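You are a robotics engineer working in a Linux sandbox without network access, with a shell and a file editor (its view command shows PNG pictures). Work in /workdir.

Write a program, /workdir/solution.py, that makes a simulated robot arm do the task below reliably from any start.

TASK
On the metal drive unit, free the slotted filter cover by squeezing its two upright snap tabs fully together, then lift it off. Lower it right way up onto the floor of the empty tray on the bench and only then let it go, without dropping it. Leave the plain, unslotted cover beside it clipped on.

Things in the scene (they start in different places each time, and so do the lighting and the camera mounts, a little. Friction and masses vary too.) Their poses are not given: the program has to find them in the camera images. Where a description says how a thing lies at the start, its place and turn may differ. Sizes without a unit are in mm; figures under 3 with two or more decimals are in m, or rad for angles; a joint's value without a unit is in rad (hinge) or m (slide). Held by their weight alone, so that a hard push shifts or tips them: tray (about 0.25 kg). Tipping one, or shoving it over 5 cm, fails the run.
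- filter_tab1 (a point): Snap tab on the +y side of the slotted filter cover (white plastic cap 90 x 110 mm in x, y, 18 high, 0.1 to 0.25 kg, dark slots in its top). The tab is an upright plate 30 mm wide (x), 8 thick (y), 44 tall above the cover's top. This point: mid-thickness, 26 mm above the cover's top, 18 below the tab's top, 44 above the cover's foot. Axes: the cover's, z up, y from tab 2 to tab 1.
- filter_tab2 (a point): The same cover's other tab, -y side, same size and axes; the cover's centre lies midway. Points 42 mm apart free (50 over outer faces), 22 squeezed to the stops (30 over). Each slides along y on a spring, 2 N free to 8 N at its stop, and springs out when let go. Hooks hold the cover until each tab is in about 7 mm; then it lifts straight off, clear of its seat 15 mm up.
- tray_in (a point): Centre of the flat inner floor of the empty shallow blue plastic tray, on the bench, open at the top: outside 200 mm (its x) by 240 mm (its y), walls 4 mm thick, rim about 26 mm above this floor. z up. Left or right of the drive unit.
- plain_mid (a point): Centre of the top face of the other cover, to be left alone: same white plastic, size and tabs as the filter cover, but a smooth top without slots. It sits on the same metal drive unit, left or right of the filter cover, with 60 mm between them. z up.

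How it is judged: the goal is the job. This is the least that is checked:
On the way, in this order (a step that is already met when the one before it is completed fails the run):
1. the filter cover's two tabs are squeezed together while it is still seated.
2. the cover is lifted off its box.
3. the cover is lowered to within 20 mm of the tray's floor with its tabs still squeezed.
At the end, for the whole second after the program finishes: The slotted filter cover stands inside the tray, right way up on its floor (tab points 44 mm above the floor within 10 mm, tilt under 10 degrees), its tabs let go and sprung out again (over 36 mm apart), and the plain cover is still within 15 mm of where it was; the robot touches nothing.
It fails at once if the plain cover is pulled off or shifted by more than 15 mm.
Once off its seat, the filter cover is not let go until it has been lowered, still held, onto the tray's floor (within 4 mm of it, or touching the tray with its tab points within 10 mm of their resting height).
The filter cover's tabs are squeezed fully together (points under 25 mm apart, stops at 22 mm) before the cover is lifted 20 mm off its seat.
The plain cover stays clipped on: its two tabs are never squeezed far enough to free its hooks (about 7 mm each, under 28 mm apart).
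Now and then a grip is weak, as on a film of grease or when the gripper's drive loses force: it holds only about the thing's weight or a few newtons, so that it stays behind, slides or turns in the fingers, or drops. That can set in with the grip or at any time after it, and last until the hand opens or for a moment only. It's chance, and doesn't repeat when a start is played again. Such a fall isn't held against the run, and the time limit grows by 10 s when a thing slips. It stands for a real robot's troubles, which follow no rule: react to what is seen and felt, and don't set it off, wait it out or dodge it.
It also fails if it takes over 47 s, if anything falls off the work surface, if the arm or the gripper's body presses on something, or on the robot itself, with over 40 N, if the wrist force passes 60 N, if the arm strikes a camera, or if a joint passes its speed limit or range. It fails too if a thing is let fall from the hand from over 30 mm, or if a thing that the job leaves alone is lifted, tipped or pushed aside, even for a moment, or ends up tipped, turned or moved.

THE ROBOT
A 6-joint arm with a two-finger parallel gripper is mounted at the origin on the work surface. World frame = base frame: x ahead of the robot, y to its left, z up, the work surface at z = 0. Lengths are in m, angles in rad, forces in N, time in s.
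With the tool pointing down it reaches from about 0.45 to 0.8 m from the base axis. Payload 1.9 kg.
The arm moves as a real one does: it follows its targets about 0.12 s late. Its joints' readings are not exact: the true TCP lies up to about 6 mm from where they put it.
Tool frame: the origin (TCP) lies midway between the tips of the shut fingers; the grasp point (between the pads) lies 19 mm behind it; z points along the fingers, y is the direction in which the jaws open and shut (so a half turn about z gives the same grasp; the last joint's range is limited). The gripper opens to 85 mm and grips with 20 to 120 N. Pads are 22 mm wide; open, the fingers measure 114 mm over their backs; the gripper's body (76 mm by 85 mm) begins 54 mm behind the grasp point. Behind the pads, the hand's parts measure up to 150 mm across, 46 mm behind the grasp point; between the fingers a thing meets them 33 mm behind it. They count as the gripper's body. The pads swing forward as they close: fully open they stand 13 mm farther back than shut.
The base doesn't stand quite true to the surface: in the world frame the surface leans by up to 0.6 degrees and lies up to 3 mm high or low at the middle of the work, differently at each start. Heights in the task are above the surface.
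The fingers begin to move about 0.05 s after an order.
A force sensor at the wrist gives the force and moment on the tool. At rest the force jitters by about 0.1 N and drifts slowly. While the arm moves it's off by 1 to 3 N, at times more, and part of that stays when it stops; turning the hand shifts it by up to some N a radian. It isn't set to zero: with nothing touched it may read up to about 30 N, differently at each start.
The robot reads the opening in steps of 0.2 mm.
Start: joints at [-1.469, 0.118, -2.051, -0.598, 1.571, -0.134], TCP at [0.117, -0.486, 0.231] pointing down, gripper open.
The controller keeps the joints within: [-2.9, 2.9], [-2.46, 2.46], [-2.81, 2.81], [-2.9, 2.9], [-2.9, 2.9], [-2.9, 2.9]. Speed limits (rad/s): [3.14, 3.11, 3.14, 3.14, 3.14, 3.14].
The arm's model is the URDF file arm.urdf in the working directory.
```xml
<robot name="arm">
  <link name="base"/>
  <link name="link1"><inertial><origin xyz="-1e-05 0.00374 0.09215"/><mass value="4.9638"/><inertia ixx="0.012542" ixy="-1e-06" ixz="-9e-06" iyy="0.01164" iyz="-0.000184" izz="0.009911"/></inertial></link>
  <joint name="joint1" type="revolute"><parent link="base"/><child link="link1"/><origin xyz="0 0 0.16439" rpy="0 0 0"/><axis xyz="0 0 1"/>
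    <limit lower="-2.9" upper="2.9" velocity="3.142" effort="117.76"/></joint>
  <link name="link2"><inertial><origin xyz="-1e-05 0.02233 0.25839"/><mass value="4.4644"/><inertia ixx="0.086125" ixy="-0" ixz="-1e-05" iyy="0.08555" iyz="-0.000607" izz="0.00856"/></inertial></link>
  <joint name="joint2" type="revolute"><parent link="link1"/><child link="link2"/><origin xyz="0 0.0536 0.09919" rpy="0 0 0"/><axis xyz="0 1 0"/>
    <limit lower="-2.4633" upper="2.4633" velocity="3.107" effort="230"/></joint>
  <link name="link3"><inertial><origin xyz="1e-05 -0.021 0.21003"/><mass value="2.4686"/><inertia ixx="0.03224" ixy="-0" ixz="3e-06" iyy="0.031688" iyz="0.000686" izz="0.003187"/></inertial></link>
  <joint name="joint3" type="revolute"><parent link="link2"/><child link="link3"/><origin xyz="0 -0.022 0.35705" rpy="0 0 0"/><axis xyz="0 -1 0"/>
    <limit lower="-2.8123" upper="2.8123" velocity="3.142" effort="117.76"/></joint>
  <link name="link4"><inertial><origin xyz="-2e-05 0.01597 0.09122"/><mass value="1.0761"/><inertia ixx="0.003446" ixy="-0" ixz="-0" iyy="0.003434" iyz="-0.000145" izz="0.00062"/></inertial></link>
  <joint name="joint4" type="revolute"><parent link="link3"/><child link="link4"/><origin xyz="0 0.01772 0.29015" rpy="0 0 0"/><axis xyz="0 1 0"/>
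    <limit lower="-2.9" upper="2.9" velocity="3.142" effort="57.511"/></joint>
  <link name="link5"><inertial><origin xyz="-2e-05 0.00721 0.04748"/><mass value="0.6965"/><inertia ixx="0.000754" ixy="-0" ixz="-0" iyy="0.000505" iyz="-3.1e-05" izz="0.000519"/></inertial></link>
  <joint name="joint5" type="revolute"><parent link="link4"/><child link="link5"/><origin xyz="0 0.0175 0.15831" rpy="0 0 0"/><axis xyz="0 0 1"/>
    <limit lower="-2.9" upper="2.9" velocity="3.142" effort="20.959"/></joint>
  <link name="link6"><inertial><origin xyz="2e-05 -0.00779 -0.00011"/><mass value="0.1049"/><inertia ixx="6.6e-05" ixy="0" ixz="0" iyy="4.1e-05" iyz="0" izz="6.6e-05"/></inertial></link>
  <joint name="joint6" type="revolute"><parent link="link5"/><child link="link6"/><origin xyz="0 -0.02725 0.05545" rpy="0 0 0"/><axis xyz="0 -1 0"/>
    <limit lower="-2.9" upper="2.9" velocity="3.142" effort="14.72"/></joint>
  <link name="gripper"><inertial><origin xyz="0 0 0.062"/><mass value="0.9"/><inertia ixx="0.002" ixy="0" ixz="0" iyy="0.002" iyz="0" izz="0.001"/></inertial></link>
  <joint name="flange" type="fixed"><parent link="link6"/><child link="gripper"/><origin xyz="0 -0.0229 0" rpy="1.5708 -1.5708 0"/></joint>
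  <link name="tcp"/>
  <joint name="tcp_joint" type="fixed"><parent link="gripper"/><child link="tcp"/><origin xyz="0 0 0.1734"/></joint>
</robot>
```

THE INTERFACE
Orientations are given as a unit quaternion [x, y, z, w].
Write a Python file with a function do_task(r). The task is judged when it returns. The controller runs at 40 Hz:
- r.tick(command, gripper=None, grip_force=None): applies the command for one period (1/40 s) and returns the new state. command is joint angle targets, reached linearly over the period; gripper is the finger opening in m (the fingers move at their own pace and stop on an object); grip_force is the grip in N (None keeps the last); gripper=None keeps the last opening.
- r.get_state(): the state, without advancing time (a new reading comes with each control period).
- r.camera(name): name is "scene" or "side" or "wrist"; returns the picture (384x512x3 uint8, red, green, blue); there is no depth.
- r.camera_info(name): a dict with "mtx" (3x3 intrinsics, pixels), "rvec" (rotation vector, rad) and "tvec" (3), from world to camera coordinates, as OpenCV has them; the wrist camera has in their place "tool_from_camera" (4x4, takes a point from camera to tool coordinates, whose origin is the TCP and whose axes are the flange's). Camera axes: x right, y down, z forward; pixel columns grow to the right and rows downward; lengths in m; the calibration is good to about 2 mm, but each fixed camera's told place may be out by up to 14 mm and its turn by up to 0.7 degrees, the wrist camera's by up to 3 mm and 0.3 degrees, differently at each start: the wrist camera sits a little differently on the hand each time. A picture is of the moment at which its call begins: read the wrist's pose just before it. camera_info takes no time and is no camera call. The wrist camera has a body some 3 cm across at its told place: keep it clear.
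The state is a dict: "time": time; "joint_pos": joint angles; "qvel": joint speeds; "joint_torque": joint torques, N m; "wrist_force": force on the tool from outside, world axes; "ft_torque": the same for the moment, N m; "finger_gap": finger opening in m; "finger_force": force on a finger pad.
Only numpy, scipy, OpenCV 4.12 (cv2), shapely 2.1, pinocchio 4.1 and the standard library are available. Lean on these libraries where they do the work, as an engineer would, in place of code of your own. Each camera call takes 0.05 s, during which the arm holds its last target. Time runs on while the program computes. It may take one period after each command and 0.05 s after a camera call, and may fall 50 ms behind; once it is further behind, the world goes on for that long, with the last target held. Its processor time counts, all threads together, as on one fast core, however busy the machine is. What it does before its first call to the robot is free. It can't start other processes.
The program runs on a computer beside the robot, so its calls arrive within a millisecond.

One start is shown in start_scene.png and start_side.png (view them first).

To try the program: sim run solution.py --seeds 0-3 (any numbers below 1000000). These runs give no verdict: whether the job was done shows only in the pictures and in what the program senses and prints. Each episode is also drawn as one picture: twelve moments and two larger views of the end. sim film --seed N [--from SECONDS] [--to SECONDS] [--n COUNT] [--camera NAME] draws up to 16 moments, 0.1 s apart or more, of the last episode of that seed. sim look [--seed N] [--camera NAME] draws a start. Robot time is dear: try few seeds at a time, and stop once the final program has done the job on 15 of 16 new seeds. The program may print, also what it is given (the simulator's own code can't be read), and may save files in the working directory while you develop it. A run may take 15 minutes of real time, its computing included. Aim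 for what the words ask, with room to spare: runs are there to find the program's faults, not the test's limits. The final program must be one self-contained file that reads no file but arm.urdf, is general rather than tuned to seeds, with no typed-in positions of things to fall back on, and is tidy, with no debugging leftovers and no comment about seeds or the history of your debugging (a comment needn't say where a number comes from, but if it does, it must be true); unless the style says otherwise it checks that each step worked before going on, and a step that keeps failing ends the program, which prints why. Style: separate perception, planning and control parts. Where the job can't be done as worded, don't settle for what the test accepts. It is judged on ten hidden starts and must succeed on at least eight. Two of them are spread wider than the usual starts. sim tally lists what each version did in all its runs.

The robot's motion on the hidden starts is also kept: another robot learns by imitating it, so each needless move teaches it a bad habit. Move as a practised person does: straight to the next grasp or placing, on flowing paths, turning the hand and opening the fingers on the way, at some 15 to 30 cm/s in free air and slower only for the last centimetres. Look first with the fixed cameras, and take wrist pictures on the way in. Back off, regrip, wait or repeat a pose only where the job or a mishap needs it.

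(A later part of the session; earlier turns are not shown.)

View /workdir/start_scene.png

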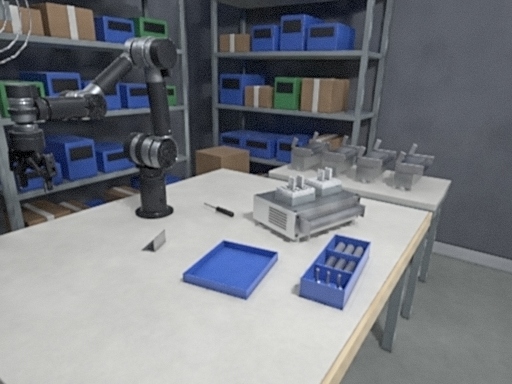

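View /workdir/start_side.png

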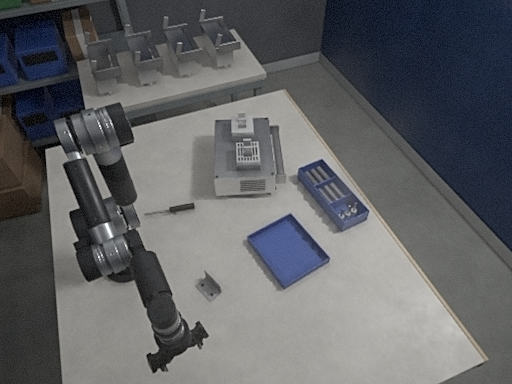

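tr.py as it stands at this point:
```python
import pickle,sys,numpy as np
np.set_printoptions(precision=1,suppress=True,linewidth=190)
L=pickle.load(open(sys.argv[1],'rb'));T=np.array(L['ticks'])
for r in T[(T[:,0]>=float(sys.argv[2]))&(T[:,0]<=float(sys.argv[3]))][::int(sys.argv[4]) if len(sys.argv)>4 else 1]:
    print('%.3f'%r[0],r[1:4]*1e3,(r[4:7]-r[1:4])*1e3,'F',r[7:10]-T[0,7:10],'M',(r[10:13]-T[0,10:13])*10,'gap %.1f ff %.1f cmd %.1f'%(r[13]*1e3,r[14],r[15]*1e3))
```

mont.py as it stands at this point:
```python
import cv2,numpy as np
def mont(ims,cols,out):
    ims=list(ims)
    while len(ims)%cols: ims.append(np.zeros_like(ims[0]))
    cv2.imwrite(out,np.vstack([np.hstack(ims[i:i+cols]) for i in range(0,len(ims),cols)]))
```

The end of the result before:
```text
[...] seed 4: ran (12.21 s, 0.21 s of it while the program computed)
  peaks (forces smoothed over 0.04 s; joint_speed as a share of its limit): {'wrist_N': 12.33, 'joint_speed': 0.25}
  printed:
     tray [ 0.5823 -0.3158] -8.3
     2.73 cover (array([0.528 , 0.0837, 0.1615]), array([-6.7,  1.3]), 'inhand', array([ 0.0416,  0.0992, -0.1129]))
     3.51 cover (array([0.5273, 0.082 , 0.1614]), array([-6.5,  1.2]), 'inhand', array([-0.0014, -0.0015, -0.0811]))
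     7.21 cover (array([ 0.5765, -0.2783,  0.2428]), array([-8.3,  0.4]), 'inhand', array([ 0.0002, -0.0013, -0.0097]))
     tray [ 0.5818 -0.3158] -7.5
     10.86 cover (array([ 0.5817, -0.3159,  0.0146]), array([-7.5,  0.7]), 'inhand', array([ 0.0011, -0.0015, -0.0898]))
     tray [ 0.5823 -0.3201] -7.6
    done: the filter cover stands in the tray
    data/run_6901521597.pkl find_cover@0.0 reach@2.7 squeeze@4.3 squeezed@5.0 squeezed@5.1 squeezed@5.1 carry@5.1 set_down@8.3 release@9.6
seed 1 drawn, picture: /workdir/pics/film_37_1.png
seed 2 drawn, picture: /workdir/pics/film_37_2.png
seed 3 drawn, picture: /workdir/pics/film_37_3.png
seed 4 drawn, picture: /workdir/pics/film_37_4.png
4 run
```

```bash
cd /workdir; python3 tr.py data/run_6902163022.pkl 4.7 12 2; cat > vw.py <<'E'
import pickle,sys
from mont import *
ims=[]
for f in sys.argv[1:]:
    for v in pickle.load(open(f,'rb'))['views']:
        if v[0]=='wrist' or v[1]>1:
            im=v[2][...,::-1].copy();cv2.putText(im,'%.2f'%v[1],(5,20),0,.7,(0,0,255),2);ims.append(im)
mont(ims,4,'m.png')
E
python3 vw.py data/run_690*
```

View /workdir/m.png

```text
4.717 [504.3 221.2 169.5] [ 1.2 -1.9 -0.8] F [ 0.1 -0.1  0.1] M [ 1.6  1.6 -0.5] gap 69.9 ff 0.0 cmd 70.0
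4.767 [504.6 221.  169.2] [ 0.9 -1.7 -0.5] F [ 0.   0.4 -0.1] M [ 1.5  1.5 -0.4] gap 69.9 ff 0.0 cmd 70.0
4.817 [504.9 220.8 169.4] [ 0.5 -1.4 -0.7] F [ 0.1  0.4 -0. ] M [ 1.5  1.6 -0.4] gap 69.9 ff 0.0 cmd 70.0
4.867 [505.2 220.5 169.5] [ 0.3 -1.2 -0.8] F [ 0.   0.1 -0. ] M [ 1.5  1.6 -0.4] gap 69.9 ff 0.0 cmd 62.0
4.917 [505.4 220.2 169.6] [ 0.1 -0.9 -0.9] F [ 0.  -0.1 -0.2] M [ 1.5  1.5 -0.4] gap 64.2 ff 0.0 cmd 54.0
4.967 [505.5 220.  169.6] [-0.1 -0.7 -0.7] F [-0.1 -0.  -0. ] M [ 1.5  1.7 -0.5] gap 56.9 ff 0.0 cmd 51.5
5.017 [505.6 219.9 169.6] [-0.2 -0.5 -0.4] F [-0.2  2.1  1. ] M [ 5.   1.6 -0.4] gap 52.0 ff 0.8 cmd 49.0
5.067 [505.7 219.8 169.7] [-0.2 -0.3 -0.1] F [-1.1  0.2  1.9] M [ 2.3  2.7 -0.3] gap 49.3 ff 2.0 cmd 46.5
5.117 [505.7 219.7 169.7] [-0.3 -0.3  0.4] F [-1.  -0.   5.6] M [ 2.7  2.7 -0.4] gap 46.8 ff 2.8 cmd 44.0
5.167 [505.7 219.7 169.7] [-0.3 -0.2  0.9] F [-0.8  0.1  6.9] M [ 3.   2.5 -0.2] gap 44.3 ff 3.5 cmd 41.5
5.217 [505.8 219.7 169.8] [-0.3 -0.2  1.4] F [-1.2  0.3  8.4] M [ 3.   2.4 -0.2] gap 41.8 ff 4.2 cmd 39.0
5.267 [505.8 219.7 169.8] [-0.3 -0.2  2. ] F [-0.6  0.2  9.9] M [ 3.2  2.4 -0.3] gap 39.3 ff 4.9 cmd 36.5
5.317 [505.8 219.7 169.9] [-0.3 -0.2  2.4] F [-0.6  0.7  9.5] M [ 3.4  2.8 -0.2] gap 36.9 ff 5.7 cmd 34.0
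5.367 [505.7 219.7 170.2] [-0.2 -0.   2.6] F [1.2 0.2 6.2] M [ 3.2 -2.  -0.3] gap 34.4 ff 6.4 cmd 31.5
5.417 [505.6 219.6 170.5] [-0.1  0.   2.5] F [0.8 0.1 5.7] M [ 3.1 -2.4 -0.4] gap 31.9 ff 7.1 cmd 29.0
5.467 [505.4 219.6 170.7] [0.1 0.1 2.4] F [0.  1.1 5.7] M [ 5.  -0.2 -0.3] gap 29.4 ff 8.5 cmd 26.5
5.517 [505.4 219.6 171. ] [0.1 0.2 2.3] F [-1.4  1.   7.6] M [ 4.2  2.7 -0.5] gap 27.3 ff 32.5 cmd 0.0
5.567 [505.5 219.6 171.3] [0.  0.3 2.2] F [-1.5  0.4  7.1] M [ 2.7  3.6 -0.6] gap 25.0 ff 60.0 cmd 0.0
5.617 [505.4 219.6 171.3] [0.1 0.3 2.3] F [1.2 1.2 6.1] M [ 5.1 -2.  -0.4] gap 25.0 ff 59.9 cmd 0.0
5.667 [505.4 219.6 171.3] [0.1 0.3 3.2] F [1.5 1.1 5.2] M [ 4.8 -2.2 -0.5] gap 25.0 ff 59.9 cmd 0.0
5.717 [505.3 219.5 171.3] [0.2 0.3 5.2] F [1.5 0.6 4. ] M [ 3.8 -2.1 -0.5] gap 25.0 ff 59.8 cmd 0.0
5.767 [504.7 219.4 171.4] [0.8 0.5 8.8] F [0.7 0.  0.6] M [ 3.4 -1.1 -0.7] gap 25.0 ff 59.5 cmd 0.0
5.817 [503.7 219.1 172.2] [ 1.8  0.8 13.4] F [-0.1  0.1 -3.7] M [ 1.4  2.  -0.4] gap 25.0 ff 59.3 cmd 0.0
5.867 [503.2 218.9 174.9] [ 2.3  1.  17.5] F [ 3.3 -1.1 -5.1] M [ 2.1 -6.4 -0.2] gap 25.0 ff 59.2 cmd 0.0
5.917 [503.5 219.  180.2] [ 2.   0.9 20.4] F [-0.4 -0.9 -2.8] M [ 1.6  1.6 -0.5] gap 25.0 ff 59.3 cmd 0.0
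5.967 [503.7 219.1 187. ] [ 1.8  0.8 22.5] F [-1.1  0.7 -3. ] M [ 1.6  1.6 -0.5] gap 25.0 ff 59.3 cmd 0.0
6.017 [503.9 219.1 194.9] [ 1.6  0.8 23.6] F [-0.4  0.3 -2.9] M [ 1.6  1.6 -0.5] gap 25.0 ff 59.3 cmd 0.0
6.067 [504.1 219.2 203.7] [ 1.4  0.6 23.6] F [-1.3  0.3 -1.5] M [ 1.6  1.7 -0.4] gap 25.0 ff 59.3 cmd 0.0
6.117 [504.4 219.3 212.8] [ 1.4 -0.2 22.5] F [-0.4  0.  -2.6] M [ 1.5  1.6 -0.5] gap 25.0 ff 59.3 cmd 0.0
6.167 [504.6 219.3 221.9] [ 1.7 -1.9 20.1] F [-0.4  0.5 -1.6] M [ 1.9  1.7 -0.4] gap 25.0 ff 59.3 cmd 0.0
6.217 [505.  218.9 230.5] [ 2.2 -4.5 16.7] F [-0.2  0.3 -2. ] M [ 2.   1.8 -0.4] gap 25.0 ff 59.3 cmd 0.0
6.267 [505.7 217.5 237.9] [ 3.  -7.7 12.8] F [-0.1 -0.9 -1.4] M [ 2.1  1.8 -0.4] gap 25.0 ff 59.3 cmd 0.0
6.317 [506.7 215.  243.8] [  4.  -11.4   8.8] F [-0.7  1.  -1.3] M [ 2.2  1.9 -0.4] gap 25.0 ff 59.3 cmd 0.0
6.367 [508.1 210.9 247.9] [  5.1 -15.3   5.4] F [-0.5  2.5 -1.5] M [ 2.3  1.8 -0.5] gap 25.0 ff 59.3 cmd 0.0
6.417 [510.  205.1 250.5] [  6.3 -19.1   3. ] F [-0.6  0.7 -1.9] M [ 2.4  1.9 -0.5] gap 25.0 ff 59.3 cmd 0.0
6.467 [512.3 197.4 251.7] [  7.4 -22.6   1.8] F [ 0.4  2.1 -1.1] M [ 2.3  1.8 -0.4] gap 25.0 ff 59.3 cmd 0.0
6.517 [515.3 188.2 252.2] [  8.3 -25.8   1.3] F [ 0.2  0.1 -2.1] M [ 2.2  1.9 -0.5] gap 25.0 ff 59.3 cmd 0.0
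6.567 [519.  177.6 252.5] [  8.9 -28.4   0.9] F [ 1.2  1.  -2.8] M [ 2.1  1.8 -0.4] gap 25.0 ff 59.3 cmd 0.0
6.617 [522.8 165.6 252.6] [  9.3 -30.2   0.9] F [-0.5 -1.2 -3.1] M [ 2.   1.6 -0.5] gap 25.0 ff 59.3 cmd 0.0
6.667 [526.7 152.6 252.5] [  9.9 -31.1   1. ] F [-1.3 -0.5 -3.5] M [ 1.8  1.5 -0.4] gap 25.0 ff 59.3 cmd 0.0
6.717 [530.5 139.  252.6] [ 10.4 -31.3   0.9] F [ 1.7  1.3 -4.5] M [ 1.6  1.8 -0.4] gap 25.0 ff 59.3 cmd 0.0
6.767 [534.6 125.2 253.4] [ 10.7 -31.3   0.1] F [ 1.6  1.2 -2.6] M [ 1.6  1.8 -0.5] gap 25.0 ff 59.3 cmd 0.0
6.817 [539.  111.4 254.2] [ 10.6 -31.3  -0.8] F [ 2.7  1.1 -1.1] M [ 1.5  1.7 -0.5] gap 25.0 ff 59.3 cmd 0.0
6.867 [543.5  97.5 254.7] [ 10.5 -31.3  -1.2] F [ 0.9  0.3 -0.6] M [ 1.5  1.6 -0.5] gap 25.0 ff 59.3 cmd 0.0
6.917 [547.9  83.7 254.8] [ 10.5 -31.3  -1.3] F [-0.3 -0.4 -0.2] M [ 1.5  1.6 -0.5] gap 25.0 ff 59.3 cmd 0.0
6.967 [552.2  69.9 254.7] [ 10.5 -31.3  -1.2] F [ 0.1 -0.1 -2.3] M [ 1.5  1.6 -0.4] gap 25.0 ff 59.3 cmd 0.0
7.017 [556.5  56.  254.6] [ 10.6 -31.3  -1.2] F [ 0.9  0.5 -2.3] M [ 1.6  1.6 -0.5] gap 25.0 ff 59.3 cmd 0.0
7.067 [560.8  42.2 254.6] [ 10.6 -31.3  -1.1] F [-0.3  0.9 -2. ] M [ 1.6  1.6 -0.5] gap 25.0 ff 59.3 cmd 0.0
7.117 [565.2  28.4 254.6] [ 10.6 -31.3  -1.1] F [ 2.   0.7 -1.7] M [ 1.5  1.6 -0.5] gap 25.0 ff 59.3 cmd 0.0
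7.167 [569.5  14.6 254.6] [ 10.6 -31.3  -1.1] F [ 1.2  0.6 -1.9] M [ 1.6  1.6 -0.4] gap 25.0 ff 59.3 cmd 0.0
7.217 [573.9   0.8 254.6] [ 10.7 -31.3  -1.2] F [ 0.3  0.6 -2.3] M [ 1.5  1.6 -0.4] gap 25.0 ff 59.3 cmd 0.0
7.267 [578.2 -13.1 254.6] [ 10.7 -31.3  -1.2] F [ 0.  -1.3 -0.3] M [ 1.5  1.5 -0.4] gap 25.0 ff 59.3 cmd 0.0
7.317 [582.6 -26.9 254.6] [ 10.7 -31.3  -1.2] F [-2.2 -0.5 -2.5] M [ 1.5  1.6 -0.4] gap 25.0 ff 59.3 cmd 0.0
7.367 [587.  -40.7 254.6] [ 10.7 -31.4  -1.2] F [-1.1  0.4 -1.9] M [ 1.5  1.6 -0.4] gap 25.0 ff 59.3 cmd 0.0
7.417 [591.3 -54.5 254.7] [ 10.7 -31.4  -1.2] F [ 0.2 -0.9 -2.5] M [ 1.5  1.6 -0.4] gap 25.0 ff 59.3 cmd 0.0
7.467 [595.7 -68.3 254.7] [ 10.7 -31.4  -1.2] F [ 0.6 -0.4 -2. ] M [ 1.5  1.5 -0.4] gap 25.0 ff 59.3 cmd 0.0
7.517 [600.  -82.1 254.7] [ 10.7 -31.2  -1.3] F [ 1.2  0.8 -2.7] M [ 1.5  1.5 -0.4] gap 25.0 ff 59.3 cmd 0.0
7.567 [604.4 -95.9 254.7] [ 10.4 -30.5  -1.9] F [ 0.8  0.  -1.2] M [ 1.5  1.5 -0.5] gap 25.0 ff 59.3 cmd 0.0
7.617 [ 608.7 -109.6  254.6] [  9.9 -28.9  -3.3] F [ 0.5 -1.  -0.8] M [ 1.3  1.4 -0.4] gap 25.0 ff 59.3 cmd 0.0
7.667 [ 612.9 -122.8  254.2] [  9.1 -26.4  -5.3] F [ 1.  -0.1 -1.4] M [ 1.2  1.5 -0.4] gap 25.0 ff 59.3 cmd 0.0
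7.717 [ 616.9 -135.1  253.1] [  8.  -23.2  -8. ] F [-0.2 -0.8 -2.9] M [ 1.   1.3 -0.4] gap 25.0 ff 59.3 cmd 0.0
7.767 [ 620.5 -146.3  251. ] [  6.8 -19.5 -11. ] F [-1.  -0.2 -1.8] M [ 0.8  0.9 -0.5] gap 25.0 ff 59.3 cmd 0.0
7.867 [ 624.1 -162.3  242.5] [ 4.9 -9.3 -8.8] F [-1.5 -1.3 -2.8] M [ 0.2  1.5 -0.4] gap 25.0 ff 59.3 cmd 0.0
7.917 [ 625.4 -166.6  238.6] [  4.3  -9.3 -12.7] F [-0.9 -0.5 -1.8] M [ 1.4  1.7 -0.4] gap 25.0 ff 59.3 cmd 0.0
7.967 [ 627.3 -170.7  234.6] [  1.7  -8.3 -17.5] F [-0.7 -0.3 -1.9] M [ 1.7  1.8 -0.4] gap 25.0 ff 59.3 cmd 0.0
8.017 [ 629.6 -174.9  230. ] [ -2.6  -6.2 -22.7] F [ 0.4 -0.1 -0.2] M [ 1.2  0.8 -0.4] gap 25.0 ff 59.3 cmd 0.0
8.067 [ 630.4 -178.5  223. ] [ -6.3  -4.1 -26.3] F [-0.1  0.2  0.2] M [ 1.   0.6 -0.4] gap 25.0 ff 59.3 cmd 0.0
8.117 [ 629.1 -181.   213.7] [ -8.4  -2.7 -27.7] F [ 1.4 -0.2  0.1] M [ 1.1  0.9 -0.4] gap 25.0 ff 59.3 cmd 0.0
8.167 [ 626.4 -182.6  202.9] [ -9.2  -2.2 -27.8] F [ 0.6 -1.4 -1.8] M [ 1.4  1.3 -0.4] gap 25.0 ff 59.3 cmd 0.0
8.217 [ 623.1 -183.9  191.8] [ -9.1  -2.1 -27.5] F [-0.6 -0.6 -2.2] M [ 1.5  1.5 -0.3] gap 25.0 ff 59.3 cmd 0.0
8.267 [ 619.6 -184.9  180.7] [ -8.3  -1.9 -27.3] F [-0.6  0.5 -2.8] M [ 1.5  1.6 -0.4] gap 25.0 ff 59.3 cmd 0.0
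8.317 [ 616.3 -185.9  169.9] [ -7.1  -1.5 -27.4] F [-0.4  0.6 -2.1] M [ 1.6  1.7 -0.4] gap 25.0 ff 59.3 cmd 0.0
8.367 [ 613.6 -186.8  159.1] [ -5.3  -0.9 -27.5] F [-0.8 -0.1 -2.1] M [ 1.4  1.9 -0.4] gap 25.0 ff 59.3 cmd 0.0
8.417 [ 611.5 -187.6  148.3] [ -3.5  -0.3 -27.7] F [ 0.1 -0.7 -2. ] M [ 1.4  2.  -0.4] gap 25.0 ff 59.3 cmd 0.0
8.467 [ 610.2 -188.   137.4] [ -2.2   0.2 -27.8] F [ 1.2 -1.4 -2. ] M [ 1.4  1.9 -0.4] gap 25.0 ff 59.3 cmd 0.0
8.517 [ 609.6 -188.3  126.4] [ -1.6   0.4 -27.6] F [-0.3 -0.8 -1.7] M [ 1.5  1.8 -0.3] gap 25.0 ff 59.3 cmd 0.0
8.567 [ 609.5 -188.4  115.5] [ -1.5   0.5 -26.8] F [ 0.6 -0.3 -3. ] M [ 1.5  1.5 -0.4] gap 25.0 ff 59.3 cmd 0.0
8.617 [ 609.4 -188.4  104.5] [ -1.4   0.5 -25.2] F [-0.4 -0.3 -4. ] M [ 1.5  1.6 -0.4] gap 25.0 ff 59.3 cmd 0.0
8.667 [ 609.3 -188.3   94. ] [ -1.3   0.5 -22.8] F [ 0.6  0.7 -2.9] M [ 1.5  1.6 -0.4] gap 25.0 ff 59.3 cmd 0.0
8.717 [ 609.1 -188.3   84.2] [ -1.2   0.4 -19.8] F [ 0.6  0.1 -3.9] M [ 1.5  1.6 -0.4] gap 25.0 ff 59.3 cmd 0.0
8.767 [ 609.  -188.2   75.5] [ -1.    0.3 -16.6] F [-0.   0.1 -3.5] M [ 1.6  1.6 -0.5] gap 25.0 ff 59.3 cmd 0.0
8.817 [ 608.9 -188.2   68. ] [ -0.9   0.3 -13.3] F [ 0.2 -0.6 -2.8] M [ 1.5  1.6 -0.4] gap 25.0 ff 59.3 cmd 0.0
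8.867 [ 608.8 -188.1   62. ] [ -0.8   0.2 -10.2] F [-0.3  0.1 -2.3] M [ 1.6  1.6 -0.4] gap 25.0 ff 59.3 cmd 0.0
8.917 [ 608.7 -188.1   57.3] [-0.7  0.2 -7.7] F [-0.4  0.2 -3.1] M [ 1.5  1.6 -0.4] gap 25.0 ff 59.3 cmd 0.0
8.967 [ 608.6 -188.1   53.8] [-0.7  0.2 -5.8] F [-0.4  0.  -3.1] M [ 1.5  1.5 -0.4] gap 25.0 ff 59.3 cmd 0.0
9.017 [ 608.6 -188.    51.3] [-0.6  0.1 -4.7] F [-0.6  0.  -2.4] M [ 1.5  1.5 -0.4] gap 25.0 ff 59.3 cmd 0.0
9.067 [ 608.6 -188.    49.5] [-0.6  0.1 -4.1] F [ 0.  -0.4 -2.4] M [ 1.5  1.5 -0.4] gap 25.0 ff 59.3 cmd 0.0
9.117 [ 608.6 -188.1   48.2] [-0.6  0.2 -4. ] F [-0.   0.1 -1.8] M [ 1.6  1.5 -0.4] gap 25.0 ff 59.3 cmd 0.0
9.167 [ 608.6 -188.1   46.9] [-0.7  0.2 -4. ] F [-0.  -0.3 -2.4] M [ 1.5  1.6 -0.4] gap 25.0 ff 59.3 cmd 0.0
9.217 [ 608.6 -188.    45.6] [-0.6  0.2 -4. ] F [ 0.2  0.2 -2.9] M [ 1.6  1.5 -0.4] gap 25.0 ff 59.3 cmd 0.0
9.267 [ 608.5 -188.    44.3] [-0.6  0.1 -3.9] F [ 0.  -0.  -2.4] M [ 1.6  1.6 -0.4] gap 25.0 ff 59.3 cmd 0.0
9.317 [ 608.4 -188.    42.8] [-0.5  0.1 -3.7] F [-0.2 -0.1 -2.2] M [ 1.5  1.5 -0.4] gap 25.0 ff 59.3 cmd 0.0
9.367 [ 608.3 -187.9   41.3] [-0.4  0.  -3.5] F [-0.   0.5 -2.2] M [ 1.5  1.6 -0.4] gap 25.0 ff 59.3 cmd 0.0
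9.417 [ 608.2 -187.9   39.9] [-0.3  0.  -3.3] F [-0.5  0.2 -2.1] M [ 1.5  1.6 -0.4] gap 25.0 ff 59.3 cmd 0.0
9.467 [ 608.2 -187.9   38.5] [-0.2 -0.  -3.1] F [ 0.2  0.3 -2.2] M [ 1.5  1.5 -0.4] gap 25.0 ff 59.3 cmd 0.0
9.517 [ 608.1 -187.8   37.2] [-0.2 -0.  -3. ] F [-0.4 -0.2 -2.3] M [ 1.6  1.5 -0.4] gap 25.0 ff 59.3 cmd 0.0
9.567 [ 608.1 -187.8   35.8] [-0.1 -0.1 -3. ] F [ 0.6  0.1 -2.2] M [ 1.5  1.5 -0.4] gap 25.0 ff 59.3 cmd 0.0
9.617 [ 608.1 -187.8   34.5] [-0.1 -0.1 -2.9] F [-0.2 -0.1 -2.5] M [ 1.5  1.6 -0.5] gap 25.0 ff 59.3 cmd 0.0
9.667 [ 608.  -187.8   33.2] [-0.1 -0.1 -2.8] F [ 0.2  0.5 -2. ] M [ 1.5  1.6 -0.4] gap 25.0 ff 59.3 cmd 0.0
9.717 [ 608.  -187.8   31.9] [-0.  -0.1 -2.8] F [ 0.5 -0.1 -1.8] M [ 1.5  1.6 -0.4] gap 25.0 ff 59.3 cmd 0.0
9.767 [ 607.9 -187.8   30.6] [ 0.  -0.1 -2.7] F [ 0.2  0.  -2.4] M [ 1.5  1.6 -0.4] gap 25.0 ff 59.3 cmd 0.0
9.817 [ 607.9 -187.7   29.3] [ 0.1 -0.2 -2.7] F [-0.3 -0.1 -2.9] M [ 1.5  1.6 -0.4] gap 25.0 ff 59.3 cmd 0.0
9.867 [ 607.8 -187.7   28. ] [ 0.2 -0.2 -2.6] F [-0.2  0.3 -2.3] M [ 1.5  1.5 -0.4] gap 25.0 ff 59.3 cmd 0.0
9.917 [ 607.7 -187.7   26.7] [ 0.2 -0.2 -2.6] F [-0.3 -0.4 -2.2] M [ 1.6  1.5 -0.4] gap 25.0 ff 59.3 cmd 0.0
9.967 [ 607.7 -187.6   25.4] [ 0.3 -0.2 -2.5] F [-0.2 -0.3 -1.7] M [ 1.5  1.6 -0.4] gap 25.0 ff 59.3 cmd 0.0
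10.017 [ 607.6 -187.6   24.1] [ 0.4 -0.3 -2.4] F [-0.4  0.4 -1.9] M [ 1.5  1.5 -0.4] gap 25.0 ff 59.3 cmd 0.0
10.067 [ 607.5 -187.7   22.7] [ 0.5 -0.2 -2.4] F [-0.3 -0.3 -1.5] M [ 1.5  1.5 -0.4] gap 25.0 ff 59.3 cmd 0.0
10.117 [ 607.6 -187.9   21.7] [ 0.4 -0.  -2.6] F [-7.1  1.9 15.1] M [ 8.9 13.   0. ] gap 25.0 ff 60.8 cmd 0.0
10.167 [ 608.2 -188.2   21.7] [-0.7  0.3  0. ] F [-4.8  2.1 15.3] M [ 9.   9.6 -0.3] gap 25.0 ff 60.7 cmd 0.0
10.217 [ 608.3 -188.3   21.8] [-0.8  0.4 -0. ] F [-3.   2.  11.5] M [ 8.6  6.1 -0.3] gap 25.0 ff 60.4 cmd 0.0
10.267 [ 608.3 -188.3   21.7] [-0.8  0.4 -0. ] F [-2.8  1.9 11.1] M [ 8.8  6.1 -0.2] gap 25.0 ff 60.4 cmd 0.0
10.317 [ 608.3 -188.3   21.8] [-0.8  0.4 -0. ] F [-2.8  2.1 10.9] M [ 8.8  6.1 -0.3] gap 25.0 ff 60.4 cmd 70.0
10.367 [ 608.2 -188.2   21.6] [-0.6  0.4  0.2] F [ 0.1  0.4 -0.7] M [ 2.3  1.1 -0.4] gap 30.9 ff 7.3 cmd 70.0
10.417 [ 608.2 -188.2   21.6] [-0.6  0.4  0.2] F [-0.2  0.3 -1.4] M [ 1.6  1.5 -0.4] gap 38.2 ff 5.1 cmd 70.0
10.467 [ 608.1 -188.2   21.5] [-0.5  0.3  0.3] F [-0.2  0.1 -1.7] M [ 1.6  1.5 -0.4] gap 45.6 ff 2.9 cmd 70.0
10.517 [ 607.9 -188.1   21.3] [-0.4  0.3  0.4] F [0.1 0.1 0. ] M [ 1.5  1.4 -0.4] gap 53.1 ff 0.0 cmd 70.0
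10.567 [ 607.8 -188.1   21.2] [-0.3  0.2  0.6] F [ 0.   0.2 -0. ] M [ 1.5  1.4 -0.5] gap 60.4 ff 0.0 cmd 70.0
10.617 [ 607.7 -188.    21. ] [-0.1  0.1  0.9] F [-0.  0. -0.] M [ 1.5  1.4 -0.4] gap 67.6 ff 0.0 cmd 70.0
10.667 [ 607.5 -188.    20.9] [0.1 0.1 2.3] F [ 0.1  0.2 -0.3] M [ 1.5  1.4 -0.4] gap 69.9 ff 0.0 cmd 70.0
10.717 [ 607.3 -187.8   20.7] [ 0.3 -0.   5.4] F [ 0.1  0.5 -0.5] M [ 1.5  1.4 -0.4] gap 69.9 ff 0.0 cmd 70.0
10.767 [ 607.  -187.7   21.4] [ 0.5 -0.1  9.6] F [ 0.1  0.  -0.8] M [ 1.5  1.4 -0.4] gap 69.9 ff 0.0 cmd 70.0
10.817 [ 607.  -187.7   23.9] [ 0.6 -0.2 14.2] F [ 0.1 -0.4 -0.6] M [ 1.5  1.4 -0.5] gap 69.9 ff 0.0 cmd 70.0
10.867 [ 607.1 -187.8   28.6] [ 0.5 -0.1 18.4] F [-0.2 -0.5 -0.7] M [ 1.5  1.3 -0.4] gap 69.9 ff 0.0 cmd 70.0
10.917 [ 607.2 -187.8   35.4] [ 0.4 -0.1 21.4] F [-0.4  0.1  0.4] M [ 1.5  1.5 -0.4] gap 69.9 ff 0.0 cmd 70.0
10.967 [ 607.3 -187.9   43.9] [ 0.2 -0.  22.8] F [-0.2  0.9 -0.5] M [ 1.5  1.3 -0.4] gap 69.9 ff 0.0 cmd 70.0
11.017 [ 607.2 -187.8   53.3] [ 0.4 -0.1 23.2] F [-0.4  0.3  0.2] M [ 1.5  1.3 -0.4] gap 69.9 ff 0.0 cmd 70.0
11.067 [ 606.6 -187.6   62.9] [ 0.9 -0.3 22.5] F [-1.2 -0.3  1.3] M [ 1.4  1.3 -0.3] gap 69.9 ff 0.0 cmd 70.0
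11.117 [ 606.  -187.3   72.2] [ 1.5 -0.6 20.2] F [-1.9  0.8  0.3] M [ 1.5  1.6 -0.4] gap 69.9 ff 0.0 cmd 70.0
11.167 [ 606.  -187.3   81.3] [ 1.6 -0.6 16.2] F [-1.   0.8  0.5] M [ 1.4  1.5 -0.5] gap 69.9 ff 0.0 cmd 70.0
11.217 [ 606.3 -187.4   89.3] [ 1.2 -0.4 11.1] F [-0.1  0.5  1.5] M [ 1.5  1.4 -0.4] gap 69.9 ff 0.0 cmd 70.0
11.267 [ 606.7 -187.6   95.5] [ 0.9 -0.3  6.1] F [-0.2  0.3  0.5] M [ 1.5  1.4 -0.4] gap 69.9 ff 0.0 cmd 70.0
11.317 [ 607.  -187.7   99.4] [ 0.6 -0.1  2.3] F [-0.6  0.3  1. ] M [ 1.6  1.3 -0.5] gap 69.9 ff 0.0 cmd 70.0
11.367 [ 607.1 -187.8  101.2] [ 0.4 -0.1  0.6] F [-0.  -0.4  0.5] M [ 1.4  1.4 -0.5] gap 69.9 ff 0.0 cmd 70.0
11.417 [ 607.  -187.8  101.4] [ 0.5 -0.1  0.4] F [0.4 0.2 0.1] M [ 1.5  1.3 -0.4] gap 69.9 ff 0.0 cmd 70.0
11.467 [ 606.9 -187.7  101.2] [ 0.7 -0.2  0.6] F [-0.1  0.1 -0.3] M [ 1.5  1.4 -0.4] gap 69.9 ff 0.0 cmd 70.0
```

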